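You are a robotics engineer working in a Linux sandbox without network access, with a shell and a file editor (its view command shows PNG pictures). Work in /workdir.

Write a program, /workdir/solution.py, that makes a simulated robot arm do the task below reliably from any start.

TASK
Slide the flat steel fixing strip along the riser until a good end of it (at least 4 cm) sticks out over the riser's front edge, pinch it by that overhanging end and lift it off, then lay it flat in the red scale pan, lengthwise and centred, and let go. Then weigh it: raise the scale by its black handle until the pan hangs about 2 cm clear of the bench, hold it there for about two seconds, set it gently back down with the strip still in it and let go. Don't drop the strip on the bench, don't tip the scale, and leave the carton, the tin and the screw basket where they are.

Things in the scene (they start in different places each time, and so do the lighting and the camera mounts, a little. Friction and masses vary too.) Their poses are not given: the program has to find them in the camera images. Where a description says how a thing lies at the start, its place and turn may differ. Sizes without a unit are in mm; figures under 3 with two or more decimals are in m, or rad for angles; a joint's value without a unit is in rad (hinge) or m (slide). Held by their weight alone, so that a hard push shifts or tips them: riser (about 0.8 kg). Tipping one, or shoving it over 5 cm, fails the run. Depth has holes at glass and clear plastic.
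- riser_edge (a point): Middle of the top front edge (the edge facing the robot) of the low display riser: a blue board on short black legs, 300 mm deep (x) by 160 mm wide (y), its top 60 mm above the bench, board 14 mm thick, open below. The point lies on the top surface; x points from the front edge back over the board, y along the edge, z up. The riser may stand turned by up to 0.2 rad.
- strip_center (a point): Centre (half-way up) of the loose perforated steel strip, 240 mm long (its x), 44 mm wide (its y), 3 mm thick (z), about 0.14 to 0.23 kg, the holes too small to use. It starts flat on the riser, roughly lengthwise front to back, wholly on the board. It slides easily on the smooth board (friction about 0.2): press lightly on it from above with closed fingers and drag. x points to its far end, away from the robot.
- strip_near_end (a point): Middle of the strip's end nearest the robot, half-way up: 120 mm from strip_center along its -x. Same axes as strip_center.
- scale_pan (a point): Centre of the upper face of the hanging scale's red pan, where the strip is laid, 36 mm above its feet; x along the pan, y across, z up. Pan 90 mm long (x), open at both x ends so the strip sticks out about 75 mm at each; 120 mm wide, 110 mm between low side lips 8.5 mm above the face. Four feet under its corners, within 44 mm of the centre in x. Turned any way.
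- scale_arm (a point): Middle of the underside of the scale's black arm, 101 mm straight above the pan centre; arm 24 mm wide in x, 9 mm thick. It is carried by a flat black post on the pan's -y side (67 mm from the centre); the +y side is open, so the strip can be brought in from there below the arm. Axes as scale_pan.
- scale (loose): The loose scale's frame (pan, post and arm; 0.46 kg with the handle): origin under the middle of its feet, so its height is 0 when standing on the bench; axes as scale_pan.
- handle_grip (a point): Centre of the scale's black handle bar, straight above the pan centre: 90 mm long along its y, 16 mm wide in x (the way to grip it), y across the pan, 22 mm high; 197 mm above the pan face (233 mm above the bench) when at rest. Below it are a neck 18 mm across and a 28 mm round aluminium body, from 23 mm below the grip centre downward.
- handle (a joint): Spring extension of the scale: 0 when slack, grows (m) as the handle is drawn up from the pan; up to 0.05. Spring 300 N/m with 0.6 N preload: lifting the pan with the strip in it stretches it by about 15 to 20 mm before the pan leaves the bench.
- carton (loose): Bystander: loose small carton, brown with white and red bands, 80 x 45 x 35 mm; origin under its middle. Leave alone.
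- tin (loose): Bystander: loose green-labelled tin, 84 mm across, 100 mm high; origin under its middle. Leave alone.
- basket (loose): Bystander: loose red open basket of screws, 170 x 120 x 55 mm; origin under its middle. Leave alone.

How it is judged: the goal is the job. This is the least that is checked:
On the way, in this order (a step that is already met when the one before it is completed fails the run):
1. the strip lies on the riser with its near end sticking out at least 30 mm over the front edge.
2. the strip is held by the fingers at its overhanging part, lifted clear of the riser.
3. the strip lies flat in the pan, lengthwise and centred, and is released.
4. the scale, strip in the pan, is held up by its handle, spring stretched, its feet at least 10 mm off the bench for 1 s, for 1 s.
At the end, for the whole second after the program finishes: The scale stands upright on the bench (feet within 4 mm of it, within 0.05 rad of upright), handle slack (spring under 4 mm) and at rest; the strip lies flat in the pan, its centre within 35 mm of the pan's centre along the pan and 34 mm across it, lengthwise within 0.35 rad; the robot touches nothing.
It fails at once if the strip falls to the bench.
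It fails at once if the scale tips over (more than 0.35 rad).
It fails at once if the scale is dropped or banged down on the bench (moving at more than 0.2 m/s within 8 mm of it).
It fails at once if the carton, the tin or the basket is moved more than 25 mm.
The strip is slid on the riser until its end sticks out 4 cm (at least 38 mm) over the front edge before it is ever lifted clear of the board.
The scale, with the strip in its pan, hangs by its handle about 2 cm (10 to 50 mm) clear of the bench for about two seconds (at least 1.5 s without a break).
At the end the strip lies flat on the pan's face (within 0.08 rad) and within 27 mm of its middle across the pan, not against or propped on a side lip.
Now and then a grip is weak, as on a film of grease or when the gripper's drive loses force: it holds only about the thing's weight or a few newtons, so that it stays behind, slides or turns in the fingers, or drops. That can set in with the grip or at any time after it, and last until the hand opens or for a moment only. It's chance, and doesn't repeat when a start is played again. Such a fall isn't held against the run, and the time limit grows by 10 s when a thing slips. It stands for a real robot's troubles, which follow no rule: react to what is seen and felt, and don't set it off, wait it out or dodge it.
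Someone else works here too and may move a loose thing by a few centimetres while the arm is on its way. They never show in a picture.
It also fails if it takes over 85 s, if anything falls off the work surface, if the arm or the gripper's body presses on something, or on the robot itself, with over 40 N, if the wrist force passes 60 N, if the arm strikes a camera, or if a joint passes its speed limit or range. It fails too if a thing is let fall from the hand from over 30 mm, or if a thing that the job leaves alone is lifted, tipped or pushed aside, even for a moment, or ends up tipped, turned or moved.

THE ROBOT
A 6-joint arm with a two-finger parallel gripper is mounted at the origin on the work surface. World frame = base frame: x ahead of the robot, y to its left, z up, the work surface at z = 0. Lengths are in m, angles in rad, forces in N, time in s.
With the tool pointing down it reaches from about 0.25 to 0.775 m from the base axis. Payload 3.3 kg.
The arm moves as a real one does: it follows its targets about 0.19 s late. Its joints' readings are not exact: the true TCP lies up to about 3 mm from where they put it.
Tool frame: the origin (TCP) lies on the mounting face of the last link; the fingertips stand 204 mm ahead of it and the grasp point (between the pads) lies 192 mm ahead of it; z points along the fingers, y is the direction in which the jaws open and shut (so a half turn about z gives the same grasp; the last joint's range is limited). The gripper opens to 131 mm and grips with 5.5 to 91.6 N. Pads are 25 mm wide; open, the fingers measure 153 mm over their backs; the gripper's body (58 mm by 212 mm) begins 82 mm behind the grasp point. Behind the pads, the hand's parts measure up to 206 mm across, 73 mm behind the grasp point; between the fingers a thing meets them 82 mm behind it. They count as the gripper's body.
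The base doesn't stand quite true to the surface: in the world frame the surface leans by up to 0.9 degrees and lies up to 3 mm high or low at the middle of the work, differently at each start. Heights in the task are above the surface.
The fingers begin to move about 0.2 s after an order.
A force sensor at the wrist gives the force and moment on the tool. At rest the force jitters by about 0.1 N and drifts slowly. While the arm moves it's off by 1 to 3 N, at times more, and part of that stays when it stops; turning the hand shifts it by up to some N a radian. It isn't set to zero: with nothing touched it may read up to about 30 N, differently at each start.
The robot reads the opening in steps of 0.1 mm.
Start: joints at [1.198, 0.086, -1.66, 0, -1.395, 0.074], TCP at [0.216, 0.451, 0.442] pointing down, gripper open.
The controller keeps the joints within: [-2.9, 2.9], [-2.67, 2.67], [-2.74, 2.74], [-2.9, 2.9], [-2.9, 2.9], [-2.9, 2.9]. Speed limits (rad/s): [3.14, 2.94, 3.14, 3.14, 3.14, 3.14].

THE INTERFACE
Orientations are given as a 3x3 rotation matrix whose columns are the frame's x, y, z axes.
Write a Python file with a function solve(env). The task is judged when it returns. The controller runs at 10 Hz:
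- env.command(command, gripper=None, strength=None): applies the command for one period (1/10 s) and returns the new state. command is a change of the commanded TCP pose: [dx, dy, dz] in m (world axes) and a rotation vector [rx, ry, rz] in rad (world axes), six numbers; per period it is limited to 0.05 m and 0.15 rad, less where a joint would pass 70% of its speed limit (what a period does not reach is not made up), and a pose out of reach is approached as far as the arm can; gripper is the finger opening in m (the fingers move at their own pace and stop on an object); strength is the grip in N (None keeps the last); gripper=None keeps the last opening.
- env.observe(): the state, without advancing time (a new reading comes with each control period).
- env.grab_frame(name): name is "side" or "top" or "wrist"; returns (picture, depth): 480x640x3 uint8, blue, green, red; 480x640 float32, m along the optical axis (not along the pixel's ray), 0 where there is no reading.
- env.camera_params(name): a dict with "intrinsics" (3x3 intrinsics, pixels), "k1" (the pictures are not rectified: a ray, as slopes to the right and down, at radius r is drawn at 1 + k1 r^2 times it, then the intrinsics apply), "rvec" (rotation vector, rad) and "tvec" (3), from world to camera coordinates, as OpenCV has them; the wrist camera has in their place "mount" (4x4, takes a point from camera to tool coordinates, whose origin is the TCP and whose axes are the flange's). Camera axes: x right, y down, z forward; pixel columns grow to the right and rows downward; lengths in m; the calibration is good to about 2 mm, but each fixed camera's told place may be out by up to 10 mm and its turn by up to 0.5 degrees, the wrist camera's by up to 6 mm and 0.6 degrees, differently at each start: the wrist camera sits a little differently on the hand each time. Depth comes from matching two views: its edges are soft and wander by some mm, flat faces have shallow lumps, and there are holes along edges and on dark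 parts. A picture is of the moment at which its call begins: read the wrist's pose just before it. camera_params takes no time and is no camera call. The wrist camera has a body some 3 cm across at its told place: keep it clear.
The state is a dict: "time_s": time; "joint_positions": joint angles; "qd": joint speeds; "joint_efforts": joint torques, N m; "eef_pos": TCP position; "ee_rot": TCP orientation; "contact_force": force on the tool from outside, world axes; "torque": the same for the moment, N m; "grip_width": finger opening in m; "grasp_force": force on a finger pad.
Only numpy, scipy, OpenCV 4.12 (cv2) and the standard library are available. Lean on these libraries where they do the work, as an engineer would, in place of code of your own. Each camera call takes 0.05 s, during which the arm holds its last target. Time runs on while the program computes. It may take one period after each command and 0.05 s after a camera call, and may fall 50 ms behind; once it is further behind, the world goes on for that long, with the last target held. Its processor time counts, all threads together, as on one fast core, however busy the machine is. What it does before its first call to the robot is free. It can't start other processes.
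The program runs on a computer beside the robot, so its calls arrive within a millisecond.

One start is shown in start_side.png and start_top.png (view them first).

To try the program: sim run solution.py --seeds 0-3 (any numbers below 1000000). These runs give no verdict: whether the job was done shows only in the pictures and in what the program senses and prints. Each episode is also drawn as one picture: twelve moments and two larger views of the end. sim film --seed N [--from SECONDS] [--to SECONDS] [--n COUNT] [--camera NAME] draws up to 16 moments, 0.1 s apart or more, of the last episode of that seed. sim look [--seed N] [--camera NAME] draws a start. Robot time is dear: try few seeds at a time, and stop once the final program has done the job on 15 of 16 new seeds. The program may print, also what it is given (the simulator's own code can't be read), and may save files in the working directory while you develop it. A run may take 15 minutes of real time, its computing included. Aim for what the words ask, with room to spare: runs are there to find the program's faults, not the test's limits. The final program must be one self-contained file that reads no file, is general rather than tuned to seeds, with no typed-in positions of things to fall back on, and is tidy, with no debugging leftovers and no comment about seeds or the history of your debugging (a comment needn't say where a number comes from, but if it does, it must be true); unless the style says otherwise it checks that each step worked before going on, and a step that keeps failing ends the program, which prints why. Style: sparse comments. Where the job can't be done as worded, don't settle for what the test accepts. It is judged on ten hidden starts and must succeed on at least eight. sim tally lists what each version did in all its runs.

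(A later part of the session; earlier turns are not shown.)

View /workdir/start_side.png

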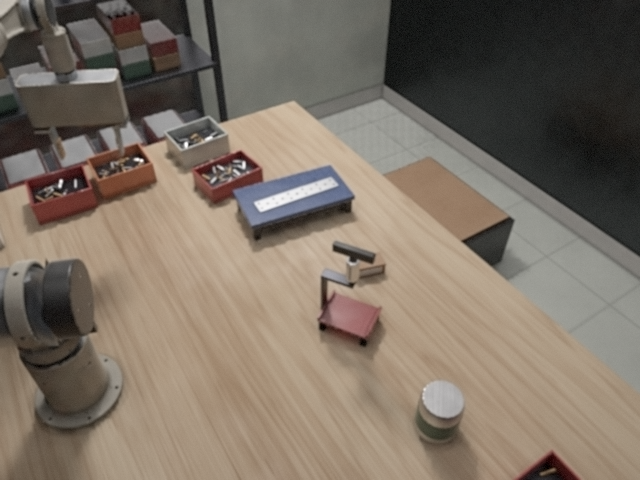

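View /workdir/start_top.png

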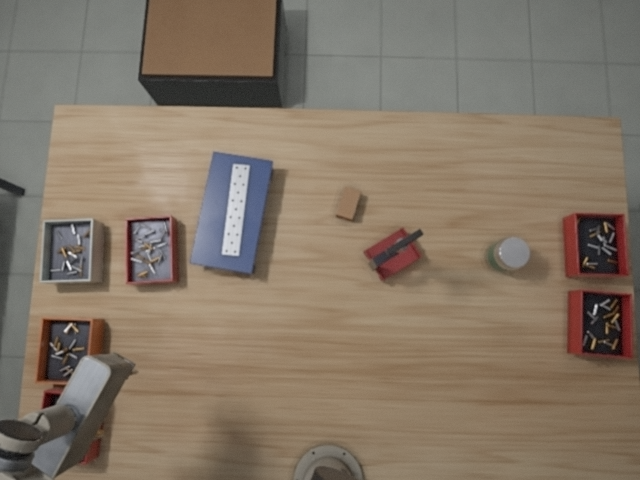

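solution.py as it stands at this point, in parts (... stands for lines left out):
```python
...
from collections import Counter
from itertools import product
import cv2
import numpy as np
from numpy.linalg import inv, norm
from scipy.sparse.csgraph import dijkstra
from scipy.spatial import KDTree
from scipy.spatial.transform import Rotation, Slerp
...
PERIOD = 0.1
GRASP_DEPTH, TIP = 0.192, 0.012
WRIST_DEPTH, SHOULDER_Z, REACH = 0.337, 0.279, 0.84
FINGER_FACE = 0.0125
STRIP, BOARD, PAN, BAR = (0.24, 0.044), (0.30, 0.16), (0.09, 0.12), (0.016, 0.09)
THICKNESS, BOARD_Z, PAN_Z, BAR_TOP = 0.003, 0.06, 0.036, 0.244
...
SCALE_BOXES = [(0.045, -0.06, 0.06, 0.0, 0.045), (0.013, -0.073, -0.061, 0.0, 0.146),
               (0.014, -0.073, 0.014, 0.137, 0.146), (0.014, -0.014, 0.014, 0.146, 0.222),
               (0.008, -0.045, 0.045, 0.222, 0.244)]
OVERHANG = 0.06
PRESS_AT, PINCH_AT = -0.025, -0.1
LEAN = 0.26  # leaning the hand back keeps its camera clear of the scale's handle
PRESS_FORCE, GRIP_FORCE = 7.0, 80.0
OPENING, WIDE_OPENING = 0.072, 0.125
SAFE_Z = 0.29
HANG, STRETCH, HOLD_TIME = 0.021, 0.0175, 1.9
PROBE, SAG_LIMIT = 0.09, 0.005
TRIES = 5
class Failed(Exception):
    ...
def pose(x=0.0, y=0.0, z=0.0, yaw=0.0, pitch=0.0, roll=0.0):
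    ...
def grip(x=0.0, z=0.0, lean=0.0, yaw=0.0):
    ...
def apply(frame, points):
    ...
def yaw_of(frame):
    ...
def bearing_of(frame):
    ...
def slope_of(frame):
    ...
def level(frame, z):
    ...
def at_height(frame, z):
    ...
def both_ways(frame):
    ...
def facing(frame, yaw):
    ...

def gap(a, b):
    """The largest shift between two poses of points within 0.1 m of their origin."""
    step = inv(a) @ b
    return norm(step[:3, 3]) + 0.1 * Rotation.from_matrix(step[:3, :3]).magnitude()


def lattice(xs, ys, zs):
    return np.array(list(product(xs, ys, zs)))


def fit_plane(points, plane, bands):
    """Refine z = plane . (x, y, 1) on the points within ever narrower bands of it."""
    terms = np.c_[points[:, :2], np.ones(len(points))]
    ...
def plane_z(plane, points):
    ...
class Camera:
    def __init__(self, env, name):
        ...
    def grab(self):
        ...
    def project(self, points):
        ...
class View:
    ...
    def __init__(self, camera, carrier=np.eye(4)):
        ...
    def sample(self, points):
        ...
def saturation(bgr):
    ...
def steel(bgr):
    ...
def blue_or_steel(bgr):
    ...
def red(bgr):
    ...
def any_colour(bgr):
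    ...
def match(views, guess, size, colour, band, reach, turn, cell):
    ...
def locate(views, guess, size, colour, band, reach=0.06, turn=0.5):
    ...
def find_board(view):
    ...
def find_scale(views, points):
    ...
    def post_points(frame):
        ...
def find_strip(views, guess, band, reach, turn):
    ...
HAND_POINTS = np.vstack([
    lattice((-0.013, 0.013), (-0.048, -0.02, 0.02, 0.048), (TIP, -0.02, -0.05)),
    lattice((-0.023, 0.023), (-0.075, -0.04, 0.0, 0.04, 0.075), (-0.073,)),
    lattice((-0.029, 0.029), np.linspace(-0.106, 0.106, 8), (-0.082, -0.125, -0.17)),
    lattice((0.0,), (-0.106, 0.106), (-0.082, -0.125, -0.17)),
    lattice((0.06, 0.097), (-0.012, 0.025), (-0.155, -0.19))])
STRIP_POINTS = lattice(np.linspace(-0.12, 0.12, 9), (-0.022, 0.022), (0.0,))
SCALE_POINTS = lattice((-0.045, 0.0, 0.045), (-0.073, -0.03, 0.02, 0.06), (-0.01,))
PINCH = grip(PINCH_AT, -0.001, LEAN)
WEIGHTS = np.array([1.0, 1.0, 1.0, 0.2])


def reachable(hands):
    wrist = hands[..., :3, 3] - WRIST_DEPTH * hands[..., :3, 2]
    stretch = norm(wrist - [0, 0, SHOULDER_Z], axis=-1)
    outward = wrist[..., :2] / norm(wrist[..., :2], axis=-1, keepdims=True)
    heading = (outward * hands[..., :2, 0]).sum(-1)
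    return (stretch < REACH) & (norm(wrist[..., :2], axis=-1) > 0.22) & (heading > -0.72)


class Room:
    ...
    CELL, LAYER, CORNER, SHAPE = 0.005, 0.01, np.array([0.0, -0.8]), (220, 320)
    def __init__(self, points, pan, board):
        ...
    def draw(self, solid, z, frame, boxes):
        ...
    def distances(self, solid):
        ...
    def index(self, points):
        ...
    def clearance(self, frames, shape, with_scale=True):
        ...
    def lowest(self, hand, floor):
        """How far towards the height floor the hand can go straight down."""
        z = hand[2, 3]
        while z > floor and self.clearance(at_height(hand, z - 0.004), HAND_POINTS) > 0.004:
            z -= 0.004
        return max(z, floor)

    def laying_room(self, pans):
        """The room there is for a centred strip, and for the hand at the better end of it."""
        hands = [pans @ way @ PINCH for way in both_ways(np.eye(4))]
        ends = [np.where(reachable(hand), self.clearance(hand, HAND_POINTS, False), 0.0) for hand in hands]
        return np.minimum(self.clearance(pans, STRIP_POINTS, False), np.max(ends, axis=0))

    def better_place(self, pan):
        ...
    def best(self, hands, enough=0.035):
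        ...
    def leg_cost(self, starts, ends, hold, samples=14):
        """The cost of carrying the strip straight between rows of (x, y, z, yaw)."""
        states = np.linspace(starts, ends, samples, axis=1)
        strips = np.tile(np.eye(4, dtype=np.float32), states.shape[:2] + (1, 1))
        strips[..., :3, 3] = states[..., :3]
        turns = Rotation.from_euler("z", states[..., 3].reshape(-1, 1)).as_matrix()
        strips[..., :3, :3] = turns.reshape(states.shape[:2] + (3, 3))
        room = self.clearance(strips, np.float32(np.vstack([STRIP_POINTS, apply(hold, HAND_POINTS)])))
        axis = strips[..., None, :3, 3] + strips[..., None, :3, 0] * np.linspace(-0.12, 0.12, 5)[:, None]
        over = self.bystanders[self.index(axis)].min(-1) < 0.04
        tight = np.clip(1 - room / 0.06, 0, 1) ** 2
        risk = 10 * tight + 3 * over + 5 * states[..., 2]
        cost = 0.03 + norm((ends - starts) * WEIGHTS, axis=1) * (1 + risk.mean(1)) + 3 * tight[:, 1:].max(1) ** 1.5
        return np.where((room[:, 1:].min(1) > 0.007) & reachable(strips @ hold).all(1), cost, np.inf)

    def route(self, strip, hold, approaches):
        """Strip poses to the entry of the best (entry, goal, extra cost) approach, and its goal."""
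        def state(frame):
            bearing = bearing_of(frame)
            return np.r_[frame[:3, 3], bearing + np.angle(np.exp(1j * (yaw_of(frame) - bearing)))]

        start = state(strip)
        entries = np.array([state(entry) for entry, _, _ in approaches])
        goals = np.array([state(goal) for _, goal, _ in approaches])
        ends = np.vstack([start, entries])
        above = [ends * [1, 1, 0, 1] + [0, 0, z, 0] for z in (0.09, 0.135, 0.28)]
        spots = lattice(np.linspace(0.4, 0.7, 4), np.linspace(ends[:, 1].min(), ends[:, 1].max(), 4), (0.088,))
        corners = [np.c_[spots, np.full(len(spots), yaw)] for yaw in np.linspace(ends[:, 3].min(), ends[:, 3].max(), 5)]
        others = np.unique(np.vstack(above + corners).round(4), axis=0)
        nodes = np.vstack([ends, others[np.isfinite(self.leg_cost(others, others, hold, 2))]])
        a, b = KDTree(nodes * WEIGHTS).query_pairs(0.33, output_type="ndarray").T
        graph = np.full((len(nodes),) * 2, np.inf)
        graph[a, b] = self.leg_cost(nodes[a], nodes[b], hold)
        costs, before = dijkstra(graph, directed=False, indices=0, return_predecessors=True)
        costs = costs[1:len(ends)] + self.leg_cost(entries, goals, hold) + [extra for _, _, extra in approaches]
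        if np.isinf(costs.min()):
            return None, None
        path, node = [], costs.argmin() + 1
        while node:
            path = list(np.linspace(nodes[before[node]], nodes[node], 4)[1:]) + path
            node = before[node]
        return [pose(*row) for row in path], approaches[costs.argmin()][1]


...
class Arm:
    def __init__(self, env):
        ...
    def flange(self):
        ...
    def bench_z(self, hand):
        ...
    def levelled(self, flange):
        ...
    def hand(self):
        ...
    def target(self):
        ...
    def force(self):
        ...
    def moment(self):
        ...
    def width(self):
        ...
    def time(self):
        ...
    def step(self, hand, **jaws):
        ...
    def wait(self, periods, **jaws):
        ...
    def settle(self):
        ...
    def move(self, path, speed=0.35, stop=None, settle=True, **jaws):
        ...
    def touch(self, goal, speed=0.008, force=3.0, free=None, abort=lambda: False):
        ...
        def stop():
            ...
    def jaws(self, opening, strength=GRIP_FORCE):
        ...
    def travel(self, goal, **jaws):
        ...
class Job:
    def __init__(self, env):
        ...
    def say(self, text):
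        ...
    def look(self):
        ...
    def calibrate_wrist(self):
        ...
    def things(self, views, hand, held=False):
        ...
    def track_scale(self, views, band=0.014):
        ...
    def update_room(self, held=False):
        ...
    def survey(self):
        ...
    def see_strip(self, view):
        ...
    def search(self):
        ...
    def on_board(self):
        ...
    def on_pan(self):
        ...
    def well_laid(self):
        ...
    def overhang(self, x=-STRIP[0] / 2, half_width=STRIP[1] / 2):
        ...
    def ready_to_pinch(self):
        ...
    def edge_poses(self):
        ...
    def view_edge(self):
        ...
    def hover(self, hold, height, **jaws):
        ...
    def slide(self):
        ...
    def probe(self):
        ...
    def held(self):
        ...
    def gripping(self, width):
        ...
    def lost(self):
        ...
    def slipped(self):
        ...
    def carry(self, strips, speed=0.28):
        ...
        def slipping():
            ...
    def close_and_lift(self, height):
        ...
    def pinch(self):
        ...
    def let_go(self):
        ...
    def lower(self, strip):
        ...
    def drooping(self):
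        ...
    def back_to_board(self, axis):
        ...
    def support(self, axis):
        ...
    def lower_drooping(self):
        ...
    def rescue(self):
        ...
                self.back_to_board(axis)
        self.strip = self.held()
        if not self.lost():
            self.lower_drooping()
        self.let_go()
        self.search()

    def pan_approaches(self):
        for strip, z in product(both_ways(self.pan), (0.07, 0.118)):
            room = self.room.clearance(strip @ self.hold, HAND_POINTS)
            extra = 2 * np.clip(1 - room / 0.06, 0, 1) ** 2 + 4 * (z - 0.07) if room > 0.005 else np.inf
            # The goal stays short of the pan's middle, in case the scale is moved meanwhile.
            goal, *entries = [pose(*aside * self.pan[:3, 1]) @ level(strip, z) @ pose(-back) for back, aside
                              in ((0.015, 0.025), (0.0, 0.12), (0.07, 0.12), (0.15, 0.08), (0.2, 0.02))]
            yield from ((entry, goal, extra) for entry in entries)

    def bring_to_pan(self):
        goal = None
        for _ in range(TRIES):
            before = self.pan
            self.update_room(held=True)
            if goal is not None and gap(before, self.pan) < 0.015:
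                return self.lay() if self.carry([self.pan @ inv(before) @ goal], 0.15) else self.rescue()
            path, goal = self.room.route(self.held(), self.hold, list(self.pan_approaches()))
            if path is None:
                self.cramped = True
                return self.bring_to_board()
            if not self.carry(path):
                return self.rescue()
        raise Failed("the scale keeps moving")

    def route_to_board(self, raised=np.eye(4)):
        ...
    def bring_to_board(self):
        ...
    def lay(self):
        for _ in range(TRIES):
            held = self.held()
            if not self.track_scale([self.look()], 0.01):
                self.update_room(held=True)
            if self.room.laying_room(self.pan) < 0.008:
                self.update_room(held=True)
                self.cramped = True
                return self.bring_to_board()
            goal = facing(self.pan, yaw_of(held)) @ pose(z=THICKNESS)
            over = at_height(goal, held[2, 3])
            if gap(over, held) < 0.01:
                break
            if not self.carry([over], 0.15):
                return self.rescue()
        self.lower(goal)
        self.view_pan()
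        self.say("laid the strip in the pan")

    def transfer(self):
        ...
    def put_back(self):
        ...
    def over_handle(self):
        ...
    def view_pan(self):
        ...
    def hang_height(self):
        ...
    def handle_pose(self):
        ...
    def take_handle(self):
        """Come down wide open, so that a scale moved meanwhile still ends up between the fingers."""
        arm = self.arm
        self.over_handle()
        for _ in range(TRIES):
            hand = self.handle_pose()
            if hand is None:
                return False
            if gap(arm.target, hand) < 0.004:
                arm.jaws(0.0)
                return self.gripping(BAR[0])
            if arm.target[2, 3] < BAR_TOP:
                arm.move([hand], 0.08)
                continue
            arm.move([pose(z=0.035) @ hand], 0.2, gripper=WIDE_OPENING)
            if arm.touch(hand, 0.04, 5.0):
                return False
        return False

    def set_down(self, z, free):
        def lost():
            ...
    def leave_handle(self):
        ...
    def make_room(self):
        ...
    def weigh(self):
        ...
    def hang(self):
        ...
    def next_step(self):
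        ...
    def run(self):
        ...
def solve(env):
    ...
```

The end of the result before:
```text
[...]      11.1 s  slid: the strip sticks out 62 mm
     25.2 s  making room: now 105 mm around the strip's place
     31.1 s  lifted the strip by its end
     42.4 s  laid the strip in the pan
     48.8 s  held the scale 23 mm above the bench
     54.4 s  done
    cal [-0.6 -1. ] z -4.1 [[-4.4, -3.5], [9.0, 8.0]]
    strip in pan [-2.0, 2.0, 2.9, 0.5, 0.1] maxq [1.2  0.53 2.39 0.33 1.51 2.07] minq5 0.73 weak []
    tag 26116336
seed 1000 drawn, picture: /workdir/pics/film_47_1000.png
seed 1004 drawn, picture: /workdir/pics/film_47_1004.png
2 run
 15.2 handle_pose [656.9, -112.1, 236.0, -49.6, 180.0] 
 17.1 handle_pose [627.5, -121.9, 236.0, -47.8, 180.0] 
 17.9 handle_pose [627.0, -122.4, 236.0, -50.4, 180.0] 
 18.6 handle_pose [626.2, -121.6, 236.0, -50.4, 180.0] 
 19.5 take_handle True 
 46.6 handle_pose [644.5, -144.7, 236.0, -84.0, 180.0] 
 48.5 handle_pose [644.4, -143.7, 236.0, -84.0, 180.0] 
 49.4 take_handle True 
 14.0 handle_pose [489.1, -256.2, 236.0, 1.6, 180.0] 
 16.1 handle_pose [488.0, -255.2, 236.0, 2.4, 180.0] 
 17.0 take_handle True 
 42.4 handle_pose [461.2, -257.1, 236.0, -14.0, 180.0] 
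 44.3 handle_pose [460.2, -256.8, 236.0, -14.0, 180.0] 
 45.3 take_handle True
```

```bash
cd /workdir; sed -i 's/if gap(arm.target, hand) < 0.004:/if gap(arm.target, hand) < 0.006:/' solution.py; md5sum solution.py; sim run solution.py --seeds 2000-2007
```

```text
59d349181e0ebe0748a6f7c7b7daaea0  solution.py
seed 2000: ran (40.08 s, 0.78 s of it while the program computed)
  peaks (forces smoothed over 0.04 s; joint_speed as a share of its limit): {'wrist_N': 13.83, 'joint_speed': 0.43}; upsets: ['scale was moved 18 mm at 17.1 s']
  printed:
     10.7 s  slid: the strip sticks out 66 mm
     14.1 s  lifted the strip by its end
     26.8 s  laid the strip in the pan
     33.1 s  held the scale 21 mm above the bench
     38.7 s  done
seed 2001: ran (56.66 s, 0.66 s of it while the program computed)
  peaks (forces smoothed over 0.04 s; joint_speed as a share of its limit): {'wrist_N': 13.31, 'joint_speed': 0.52}
  printed:
     11.7 s  slid: the strip sticks out 67 mm
     26.4 s  making room: now 99 mm around the strip's place
     31.8 s  lifted the strip by its end
     43.5 s  laid the strip in the pan
     49.7 s  held the scale 21 mm above the bench
     55.3 s  done
seed 2002: ran (57.4 s, 0.55 s of it while the program computed)
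  peaks (forces smoothed over 0.04 s; joint_speed as a share of its limit): {'wrist_N': 13.68, 'joint_speed': 0.44}
  printed:
     10.6 s  slid: the strip sticks out 64 mm
     26.5 s  making room: now 96 mm around the strip's place
     32.8 s  lifted the strip by its end
     44.1 s  laid the strip in the pan
     50.5 s  held the scale 19 mm above the bench
     56.0 s  done
seed 2003: ran (54.33 s, 0.98 s of it while the program computed)
  peaks (forces smoothed over 0.04 s; joint_speed as a share of its limit): {'wrist_N': 13.13, 'joint_speed': 0.47}
  printed:
     10.4 s  slid: the strip sticks out 55 mm
     23.8 s  making room: now 91 mm around the strip's place
     29.6 s  lifted the strip by its end
     41.1 s  laid the strip in the pan
     47.4 s  held the scale 22 mm above the bench
     53.0 s  done
seed 2004: ran (57.17 s, 0.67 s of it while the program computed)
  peaks (forces smoothed over 0.04 s; joint_speed as a share of its limit): {'wrist_N': 13.37, 'joint_speed': 0.46}; upsets: ['scale was moved 35 mm at 3.8 s']
  printed:
     10.7 s  slid: the strip sticks out 61 mm
     24.5 s  making room: now 98 mm around the strip's place
     30.4 s  lifted the strip by its end
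     43.7 s  laid the strip in the pan
     50.1 s  held the scale 21 mm above the bench
     55.8 s  done
seed 2005: ran (40.42 s, 1.07 s of it while the program computed)
  peaks (forces smoothed over 0.04 s; joint_speed as a share of its limit): {'wrist_N': 15.21, 'joint_speed': 0.46}; upsets: ['scale was moved 27 mm at 16.8 s']
  printed:
     10.7 s  slid: the strip sticks out 64 mm
     14.1 s  lifted the strip by its end
     27.2 s  laid the strip in the pan
     33.5 s  held the scale 21 mm above the bench
     39.1 s  done
seed 2006: ran (38.89 s, 0.59 s of it while the program computed)
  peaks (forces smoothed over 0.04 s; joint_speed as a share of its limit): {'wrist_N': 14.42, 'joint_speed': 0.48}; upsets: ['scale was moved 24 mm at 7.8 s']
  printed:
     11.2 s  slid: the strip sticks out 60 mm
     14.7 s  lifted the strip by its end
     25.7 s  laid the strip in the pan
     31.9 s  held the scale 20 mm above the bench
     37.5 s  done
seed 2007: ran (39.88 s, 0.93 s of it while the program computed)
  peaks (forces smoothed over 0.04 s; joint_speed as a share of its limit): {'wrist_N': 14.04, 'joint_speed': 0.47}; upsets: ['scale was moved 34 mm at 18.5 s']
  printed:
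     10.8 s  slid: the strip sticks out 58 mm
     14.4 s  lifted the strip by its end
     26.7 s  laid the strip in the pan
     32.9 s  held the scale 20 mm above the bench
     38.5 s  done
seed 2000 drawn, picture: /workdir/pics/film_55_2000.png
seed 2001 drawn, picture: /workdir/pics/film_55_2001.png
seed 2002 drawn, picture: /workdir/pics/film_55_2002.png
seed 2003 drawn, picture: /workdir/pics/film_55_2003.png
seed 2004 drawn, picture: /workdir/pics/film_55_2004.png
seed 2005 drawn, picture: /workdir/pics/film_55_2005.png
seed 2006 drawn, picture: /workdir/pics/film_55_2006.png
seed 2007 drawn, picture: /workdir/pics/film_55_2007.png
8 run
```

```bash
cd /workdir; sim run solution.py --seeds 2008-2015 | tee b2.txt | grep -v drawn; for s in $(seq 2000 2015); do p=$(sim look --seed $s --camera top | sed 's/picture: //'); cp $p data/start_$s.png; done; python3 - <<'E'
import cv2,numpy as np,glob
for b in (0,1):
    t=[]
    for s in range(2000+8*b,2008+8*b):
        f=cv2.imread(glob.glob(f'pics/film_*_{s}.png')[0]); a=cv2.imread(f'data/start_{s}.png')
        top=cv2.resize(f[675:,600:],(640,480)); w=cv2.resize(f[675:,:600],(640,480))[60:340,170:450]
        c=lambda x:x[110:350,100:560]
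        t.append(cv2.putText(np.hstack([c(a),c(cv2.addWeighted(a,.5,top,.5,0))[:,:],cv2.resize(w,(240,240))]).copy(),str(s),(5,20),0,.7,(0,0,0),2))
    cv2.imwrite(f'm{b}.png',np.vstack([np.hstack(t[i:i+2]) for i in range(0,8,2)]))
E
```

View /workdir/m0.png

View /workdir/m1.png

```text
seed 2008: ran (38.91 s, 0.46 s of it while the program computed)
  peaks (forces smoothed over 0.04 s; joint_speed as a share of its limit): {'wrist_N': 11.52, 'joint_speed': 0.45}
  printed:
     10.7 s  slid: the strip sticks out 63 mm
     14.1 s  lifted the strip by its end
     25.7 s  laid the strip in the pan
     32.0 s  held the scale 21 mm above the bench
     37.6 s  done
seed 2009: ran (39.6 s, 0.65 s of it while the program computed)
  peaks (forces smoothed over 0.04 s; joint_speed as a share of its limit): {'wrist_N': 13.8, 'joint_speed': 0.47}; upsets: ['scale was moved 31 mm at 16.7 s']
  printed:
     10.8 s  slid: the strip sticks out 56 mm
     14.4 s  lifted the strip by its end
     26.4 s  laid the strip in the pan
     32.6 s  held the scale 21 mm above the bench
     38.2 s  done
seed 2010: ran (39.61 s, 0.61 s of it while the program computed)
  peaks (forces smoothed over 0.04 s; joint_speed as a share of its limit): {'wrist_N': 14.1, 'joint_speed': 0.42}
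  printed:
     11.1 s  slid: the strip sticks out 61 mm
     14.4 s  lifted the strip by its end
     26.4 s  laid the strip in the pan
     32.7 s  held the scale 21 mm above the bench
     38.3 s  done
seed 2011: ran (89.75 s, 1.7 s of it while the program computed)
  peaks (forces smoothed over 0.04 s; joint_speed as a share of its limit): {'wrist_N': 12.34, 'joint_speed': 0.28}
  printed:
     11.2 s  slid: the strip sticks out 59 mm
     14.7 s  the grip did not hold
     20.0 s  lifted the strip by its end
     37.4 s  making room: now 192 mm around the strip's place
     43.3 s  the grip did not hold
     48.6 s  lifted the strip by its end
     65.8 s  making room: now 189 mm around the strip's place
     71.8 s  lifted the strip by its end
     88.3 s  making room: now 186 mm around the strip's place
    Stopped: the step 'transfer' keeps failing
seed 2012: ran (39.12 s, 0.62 s of it while the program computed)
  peaks (forces smoothed over 0.04 s; joint_speed as a share of its limit): {'wrist_N': 14.04, 'joint_speed': 0.47}
  printed:
     11.6 s  slid: the strip sticks out 61 mm
     15.0 s  lifted the strip by its end
     25.9 s  laid the strip in the pan
     32.2 s  held the scale 21 mm above the bench
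     37.8 s  done
seed 2013: ran (39.24 s, 0.54 s of it while the program computed)
  peaks (forces smoothed over 0.04 s; joint_speed as a share of its limit): {'wrist_N': 12.98, 'joint_speed': 0.44}; upsets: ['scale was moved 24 mm at 3.5 s']
  printed:
     11.3 s  slid: the strip sticks out 62 mm
     14.6 s  lifted the strip by its end
     26.0 s  laid the strip in the pan
     32.3 s  held the scale 22 mm above the bench
     37.9 s  done
seed 2014: ran (38.43 s, 0.58 s of it while the program computed)
  peaks (forces smoothed over 0.04 s; joint_speed as a share of its limit): {'wrist_N': 13.87, 'joint_speed': 0.39}; upsets: ['scale was moved 28 mm at 16.7 s']
  printed:
     10.4 s  slid: the strip sticks out 62 mm
     13.7 s  lifted the strip by its end
     25.0 s  laid the strip in the pan
     31.5 s  held the scale 21 mm above the bench
     37.1 s  done
seed 2015: ran (58.86 s, 0.46 s of it while the program computed)
  peaks (forces smoothed over 0.04 s; joint_speed as a share of its limit): {'wrist_N': 14.3, 'joint_speed': 0.44}; upsets: ['scale was moved 31 mm at 15.4 s']
  printed:
     11.7 s  slid: the strip sticks out 67 mm
     27.7 s  making room: now 96 mm around the strip's place
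     33.7 s  lifted the strip by its end
     45.7 s  laid the strip in the pan
     51.9 s  held the scale 21 mm above the bench
     57.5 s  done
8 run
```

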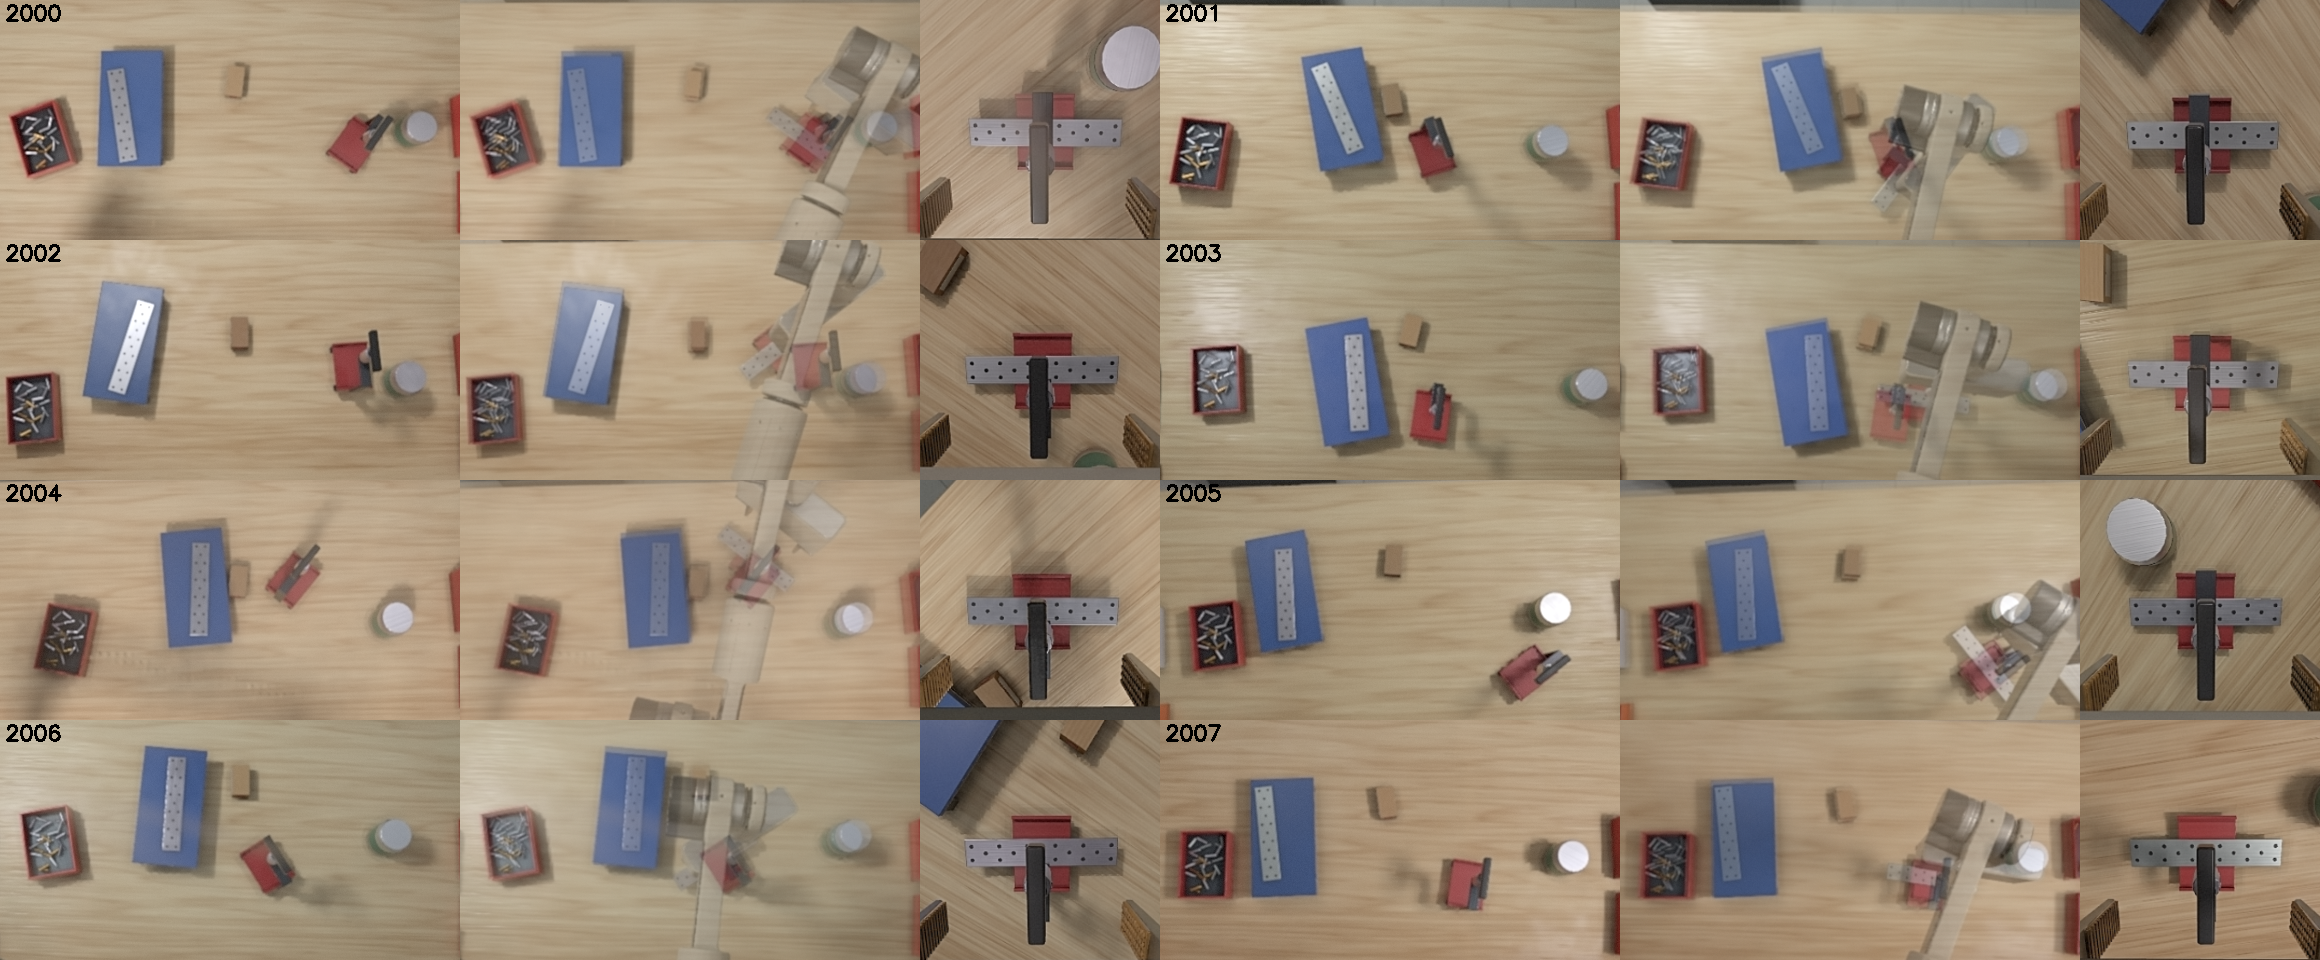

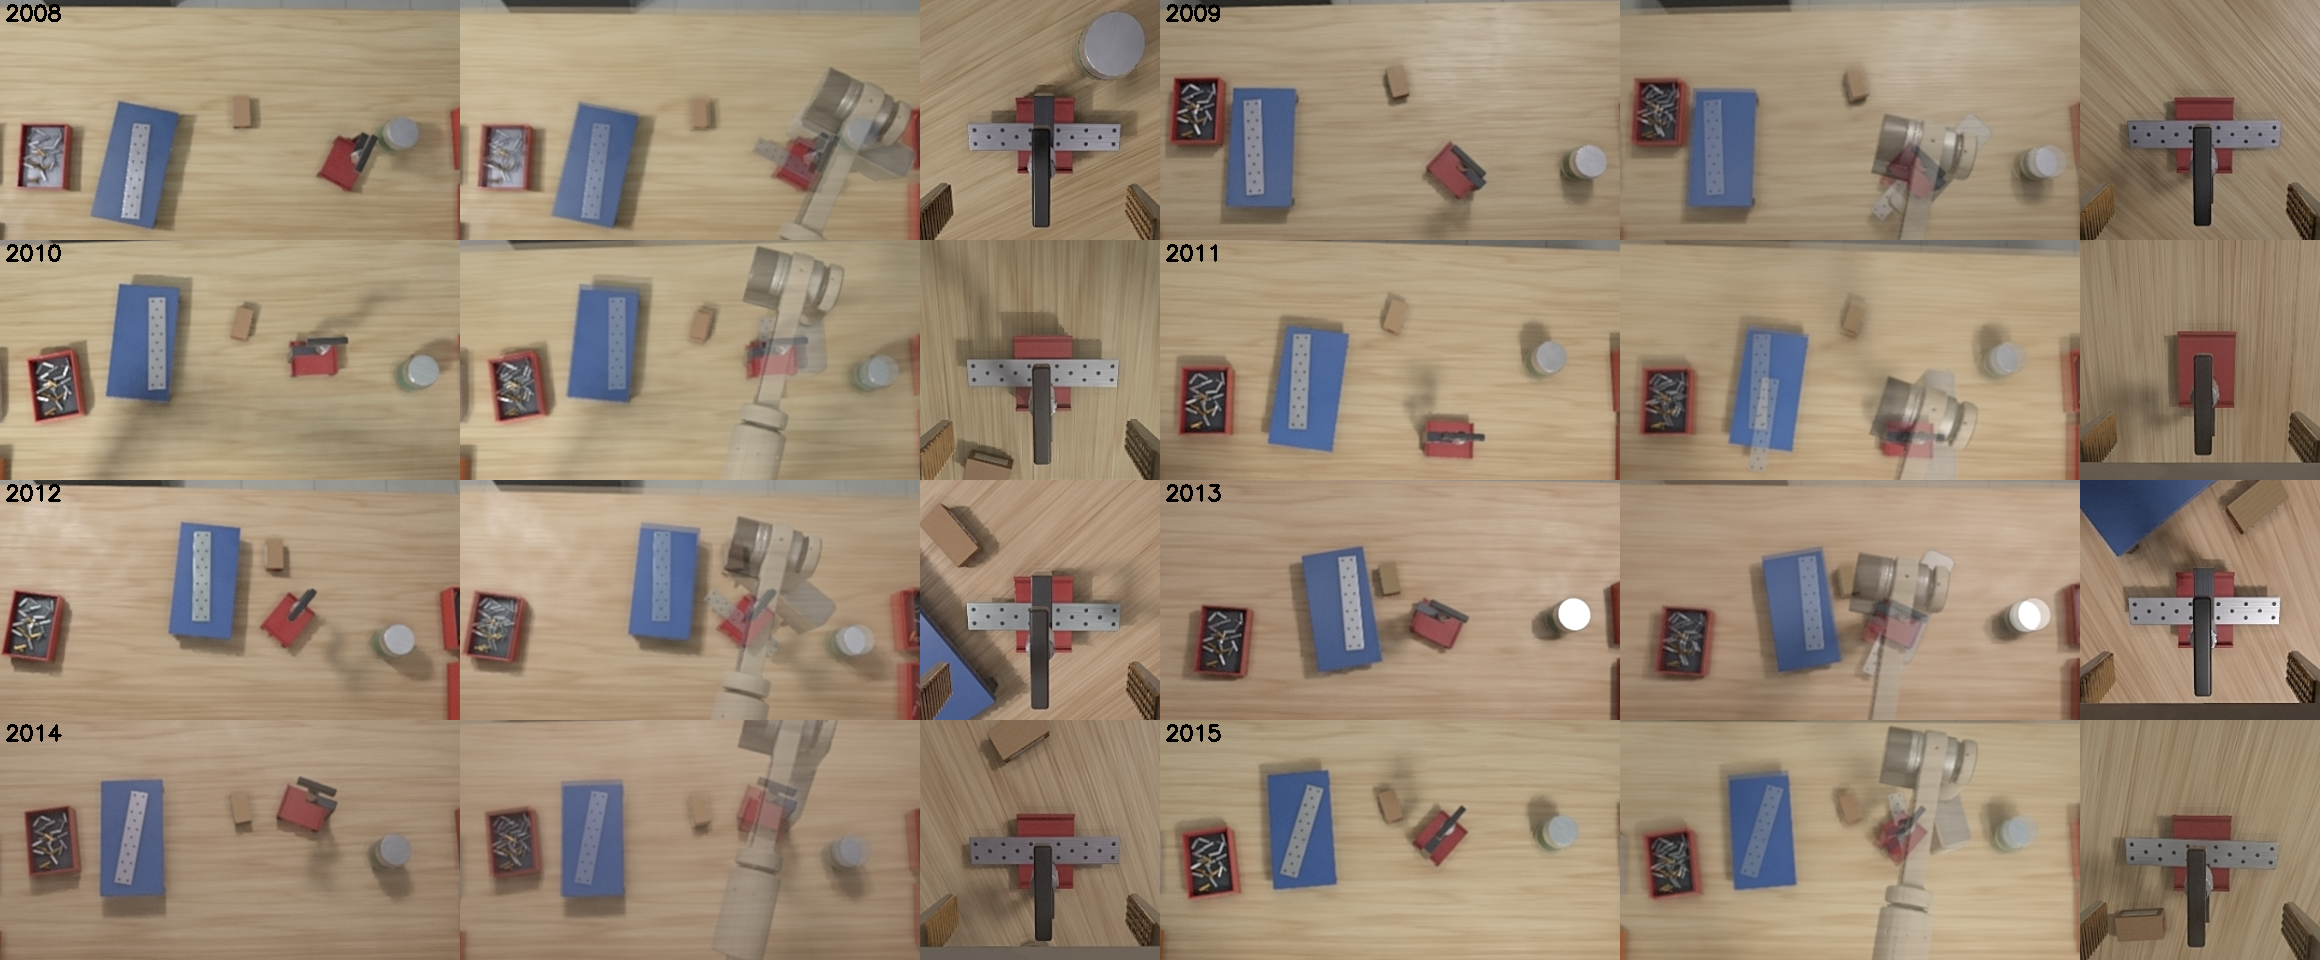

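```bash
cd /workdir; cp solution.py data/v_15of16.py; python3 - <<'E'
s=open('solution.py').read()
def rep(a,b):
    global s
    assert s.count(a)==1,a
    s=s.replace(a,b)
def between(a,b,new):
    global s
    i=s.index(a); j=s.index(b,i); s=s[:i]+new+s[j:]
rep('''def reachable(hands):''','''def ways_in(end):
    """The (entry, goal) strip poses in the pan's frame for a hand at one end of the pan.

    The goal stays short of the pan's middle, in case the scale is moved meanwhile.
    """
    for z in (0.07 - PAN_Z, 0.118 - PAN_Z):
        goal, *entries = [pose(y=aside, z=z) @ end @ pose(-back) for back, aside
                          in ((0.015, 0.025), (0.0, 0.12), (0.07, 0.12), (0.15, 0.08), (0.2, 0.02))]
        yield from ((entry, goal) for entry in entries)


def reachable(hands):''')
between("    def laying_room","    def best",'''    def held_room(self, strips):
        """The room around the pinched strip and the hand, the scale aside; none if out of reach."""
        room = self.clearance(strips, np.vstack([STRIP_POINTS, apply(PINCH, HAND_POINTS)]), False)
        return np.where(reachable(strips @ PINCH), room, 0.0)

    def laying_room(self, pans):
        """The room for bringing the strip in and centring it, from the better end of the pan."""
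        rooms = []
        for end in both_ways(np.eye(4)):
            entering = [np.minimum(self.held_room(pans @ entry), self.held_room(pans @ goal @ pose(-0.015)))
                        for entry, goal in ways_in(end)]
            rooms.append(np.minimum(self.held_room(pans @ end), np.max(entering, axis=0)))
        return np.max(rooms, axis=0)

    def better_place(self, pan):
        """A pose near by, with room for laying the strip, to which the scale can go straight."""
        moves = lattice(np.linspace(-0.09, 0.09, 7), np.linspace(-0.09, 0.09, 7), np.linspace(-0.6, 0.6, 5))
        ways = np.array([[pan @ pose(x, y, 0.0, yaw) for x, y, yaw in np.outer((0.25, 0.5, 0.75, 1.0), move)]
                         for move in moves])
        lengths = norm(moves * [1, 1, 0.1], axis=1)
        passing = self.clearance(ways, SCALE_POINTS, False).min(1)
        free = (passing >= min(0.025, self.clearance(pan, SCALE_POINTS, False))) & (lengths > 0.04)
        worth = np.minimum(self.laying_room(ways[:, -1]), 0.09) - 0.2 * lengths
        return ways[np.where(free, worth, -1.0).argmax(), -1] if free.any() else pan

''')
between("    def pan_approaches","    def bring_to_pan",'''    def pan_approaches(self):
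        for end in both_ways(np.eye(4)):
            room = self.room.clearance(self.pan @ end @ self.hold, HAND_POINTS)
            extra = 2 * np.clip(1 - room / 0.06, 0, 1) ** 2 if room > 0.005 else np.inf
            for entry, goal in ways_in(end):
                yield self.pan @ entry, self.pan @ goal, extra + 4 * goal[2, 3]

''')
rep('''            if self.room.laying_room(self.pan) < 0.008:
                self.update_room(held=True)
                self.cramped = True
                return self.bring_to_board()
            goal = facing(self.pan, yaw_of(held)) @ pose(z=THICKNESS)
''','''            goal = facing(self.pan, yaw_of(held)) @ pose(z=THICKNESS)
            if self.room.held_room(goal) < 0.008:
                self.update_room(held=True)
                self.cramped = True
                return self.bring_to_board()
''')
open('solution.py','w').write(s)
E
cat > mc.py <<'E'
import numpy as np, solution as S, sys, time
from collections import Counter
from multiprocessing import Pool
def one(seed):
    r=np.random.default_rng(seed); U=r.uniform
    while 1:
        board=S.pose(U(.52,.70),U(.09,.28),.06,U(-.2,.2)); pan=S.pose(U(.39,.71),U(-.35,-.05),.036,U(-np.pi,np.pi))
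        tin=np.array([U(.48,.63),U(-.48,-.39)]); cart=S.pose(U(.62,.8),U(-.08,.03),0,U(-.4,.4))
        g=S.lattice(np.arange(-.05,.05,.003),np.arange(-.05,.05,.003),(0.,))
        P=np.vstack([g[np.hypot(g[:,0],g[:,1])<.042]+[*tin,.1],S.apply(cart,g[(abs(g[:,0])<.04)&(abs(g[:,1])<.023)]+[0,0,.035])]+[g*[3,1.5,1]+[x,-.66,.07] for x in (.35,.55)])
        if (abs(S.apply(np.linalg.inv(pan),P)[:,:2])<[.075,.095]).all(1).any() or (abs(S.apply(np.linalg.inv(board),P)[:,:2])<[.165,.095]).all(1).any(): continue
        if (abs(S.apply(np.linalg.inv(board)@pan,S.SCALE_POINTS)[:,:2])<[.19,.12]).all(1).any(): continue
        break
    j=S.Job.__new__(S.Job); j.pan,j.board,j.hold=pan,board,S.PINCH; n=0
    for k in range(4):
        j.room=S.Room(P,j.pan,board)
        if j.room.laying_room(j.pan)<.025: j.pan=j.room.better_place(j.pan); n+=1; continue
        ends=j.edge_poses()
        try: e=ends[j.room.best([x@S.grip(S.PINCH_AT,.025,S.LEAN) for x in ends])]
        except S.Failed: return 'noroom',seed
        path,goal=j.room.route(S.pose(z=.018)@e,S.PINCH,list(j.pan_approaches()))
        if path is None: return 'noroute',seed,pan[:2,3].round(2),round(S.yaw_of(pan),2),board[:2,3].round(2)
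        return ('ok moves=%d high=%d'%(n,max(p[2,3] for p in path)>.2)),seed
    return 'stuck',seed
with Pool(4) as p: R=p.map(one,range(500))
print(Counter(r[0] for r in R)); print([r for r in R if not r[0].startswith('ok')])
E
OMP_NUM_THREADS=1 OPENBLAS_NUM_THREADS=1 python3 mc.py
```

```text
Counter({'ok moves=0 high=0': 390, 'ok moves=1 high=0': 86, 'noroute': 19, 'ok moves=1 high=1': 3, 'ok moves=0 high=1': 2})
[('noroute', 11, array([ 0.4 , -0.31]), np.float64(2.69), array([0.54, 0.18])), ('noroute', 18, array([ 0.42, -0.06]), np.float64(0.4), array([0.59, 0.23])), ('noroute', 21, array([ 0.42, -0.16]), np.float64(3.02), array([0.66, 0.21])), ('noroute', 29, array([ 0.47, -0.31]), np.float64(-3.01), array([0.53, 0.19])), ('noroute', 52, array([ 0.39, -0.18]), np.float64(2.94), array([0.63, 0.2 ])), ('noroute', 119, array([ 0.44, -0.12]), np.float64(-2.99), array([0.69, 0.23])), ('noroute', 128, array([ 0.42, -0.27]), np.float64(3.0), array([0.58, 0.25])), ('noroute', 157, array([ 0.45, -0.25]), np.float64(2.53), array([0.57, 0.25])), ('noroute', 164, array([ 0.44, -0.3 ]), np.float64(2.92), array([0.53, 0.16])), ('noroute', 199, array([ 0.43, -0.19]), np.float64(3.13), array([0.64, 0.21])), ('noroute', 225, array([ 0.46, -0.15]), np.float64(2.55), array([0.63, 0.17])), ('noroute', 260, array([ 0.42, -0.19]), np.float64(-2.7), array([0.69, 0.22])), ('noroute', 285, array([ 0.4 , -0.25]), np.float64(2.57), array([0.53, 0.14])), ('noroute', 375, array([ 0.47, -0.15]), np.float64(2.6), array([0.69, 0.26])), ('noroute', 391, array([ 0.46, -0.27]), np.float64(2.52), array([0.68, 0.26])), ('noroute', 411, array([ 0.41, -0.27]), np.float64(-3.07), array([0.6 , 0.19])), ('noroute', 412, array([ 0.42, -0.16]), np.float64(2.8), array([0.65, 0.19])), ('noroute', 477, array([ 0.47, -0.31]), np.float64(2.68), array([0.56, 0.2 ])), ('noroute', 499, array([ 0.42, -0.24]), np.float64(2.87), array([0.69, 0.18]))]
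```

```bash
cd /workdir; python3 - <<'E'
s=open('solution.py').read()
a=s[s.index("        spots = lattice(np.linspace(0.4"):s.index("        others = np.unique")]
s=s.replace(a,'''        low, high = ends.min(0), ends.max(0)
        corners = lattice(np.linspace(0.38, 0.7, 4), np.linspace(low[1], high[1], 4), (0.088,),
                          np.linspace(low[3], high[3], 5))
        overhead = lattice((0.45, 0.6), np.linspace(low[1], high[1], 3), (0.28,), np.linspace(low[3], high[3], 4))
''').replace("np.vstack(above + corners)","np.vstack(above + [corners, overhead])")
s=s.replace('''def lattice(xs, ys, zs):
    return np.array(list(product(xs, ys, zs)))''','''def lattice(*axes):
    return np.array(list(product(*axes)))''')
open('solution.py','w').write(s)
E
sed -i 's/range(500)/range(1000)/' mc.py; time OMP_NUM_THREADS=1 OPENBLAS_NUM_THREADS=1 python3 mc.py
```

```text
Counter({'ok moves=0 high=0': 729, 'ok moves=1 high=0': 181, 'ok moves=0 high=1': 77, 'ok moves=1 high=1': 13})
[]

real	1m13.431s
user	4m5.611s
sys	0m23.946s
```

```bash
cd /workdir; sed -i 's/risk = 10 \* tight + 3 \* over + 5 \* states\[..., 2\]/risk = 10 * tight + 3 * over + 60 * states[..., 2] ** 2/' solution.py; sed -i 's/range(1000)/range(600)/' mc.py; OMP_NUM_THREADS=1 OPENBLAS_NUM_THREADS=1 python3 mc.py; sim run dev.py --seeds 2011; python3 - <<'E'
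import pickle,glob,os,numpy as np
log=pickle.load(open(max(glob.glob('data/*.pkl'),key=os.path.getmtime),'rb'))['log']
print([(round(s['time_s'],1),(s['eef_pos']+.192*s['ee_rot'][:,2]).round(2).tolist()) for s,c,g,p in log if p=='carry'][::6])
E
```

```text
Counter({'ok moves=0 high=0': 466, 'ok moves=1 high=0': 107, 'ok moves=0 high=1': 23, 'ok moves=1 high=1': 4})
[]
seed 2011: ran (41.16 s, 0.71 s of it while the program computed)
  peaks (forces smoothed over 0.04 s; joint_speed as a share of its limit): {'wrist_N': 12.75, 'joint_speed': 0.44}; upsets: ['scale was moved 30 mm at 17.6 s']
  printed:
     11.0 s  slid: the strip sticks out 58 mm
     14.5 s  lifted the strip by its end
     27.9 s  laid the strip in the pan
     34.1 s  held the scale 22 mm above the bench
     39.8 s  done
    cal [-4.  -2.5] z -1.2 [[-2.7, 3.3], [11.0, 8.8]]
    strip in pan [0.0, 3.0, 2.8, 0.5, 0.3] maxq [1.2  0.56 2.34 0.27 1.48 1.3 ] minq5 0.64 weak []
    tag 26699511
seed 2011 drawn, picture: /workdir/pics/film_64_2011.png
1 run
[(14.9, [0.37, 0.19, 0.08]), (15.5, [0.36, 0.1, 0.15]), (16.1, [0.35, -0.02, 0.26]), (16.7, [0.34, -0.18, 0.28]), (17.3, [0.34, -0.29, 0.23]), (17.9, [0.34, -0.29, 0.08]), (18.8, [0.34, -0.29, 0.07]), (19.5, [0.29, -0.31, 0.07]), (20.2, [0.31, -0.27, 0.07]), (20.9, [0.34, -0.21, 0.07]), (21.6, [0.35, -0.2, 0.07])]
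```

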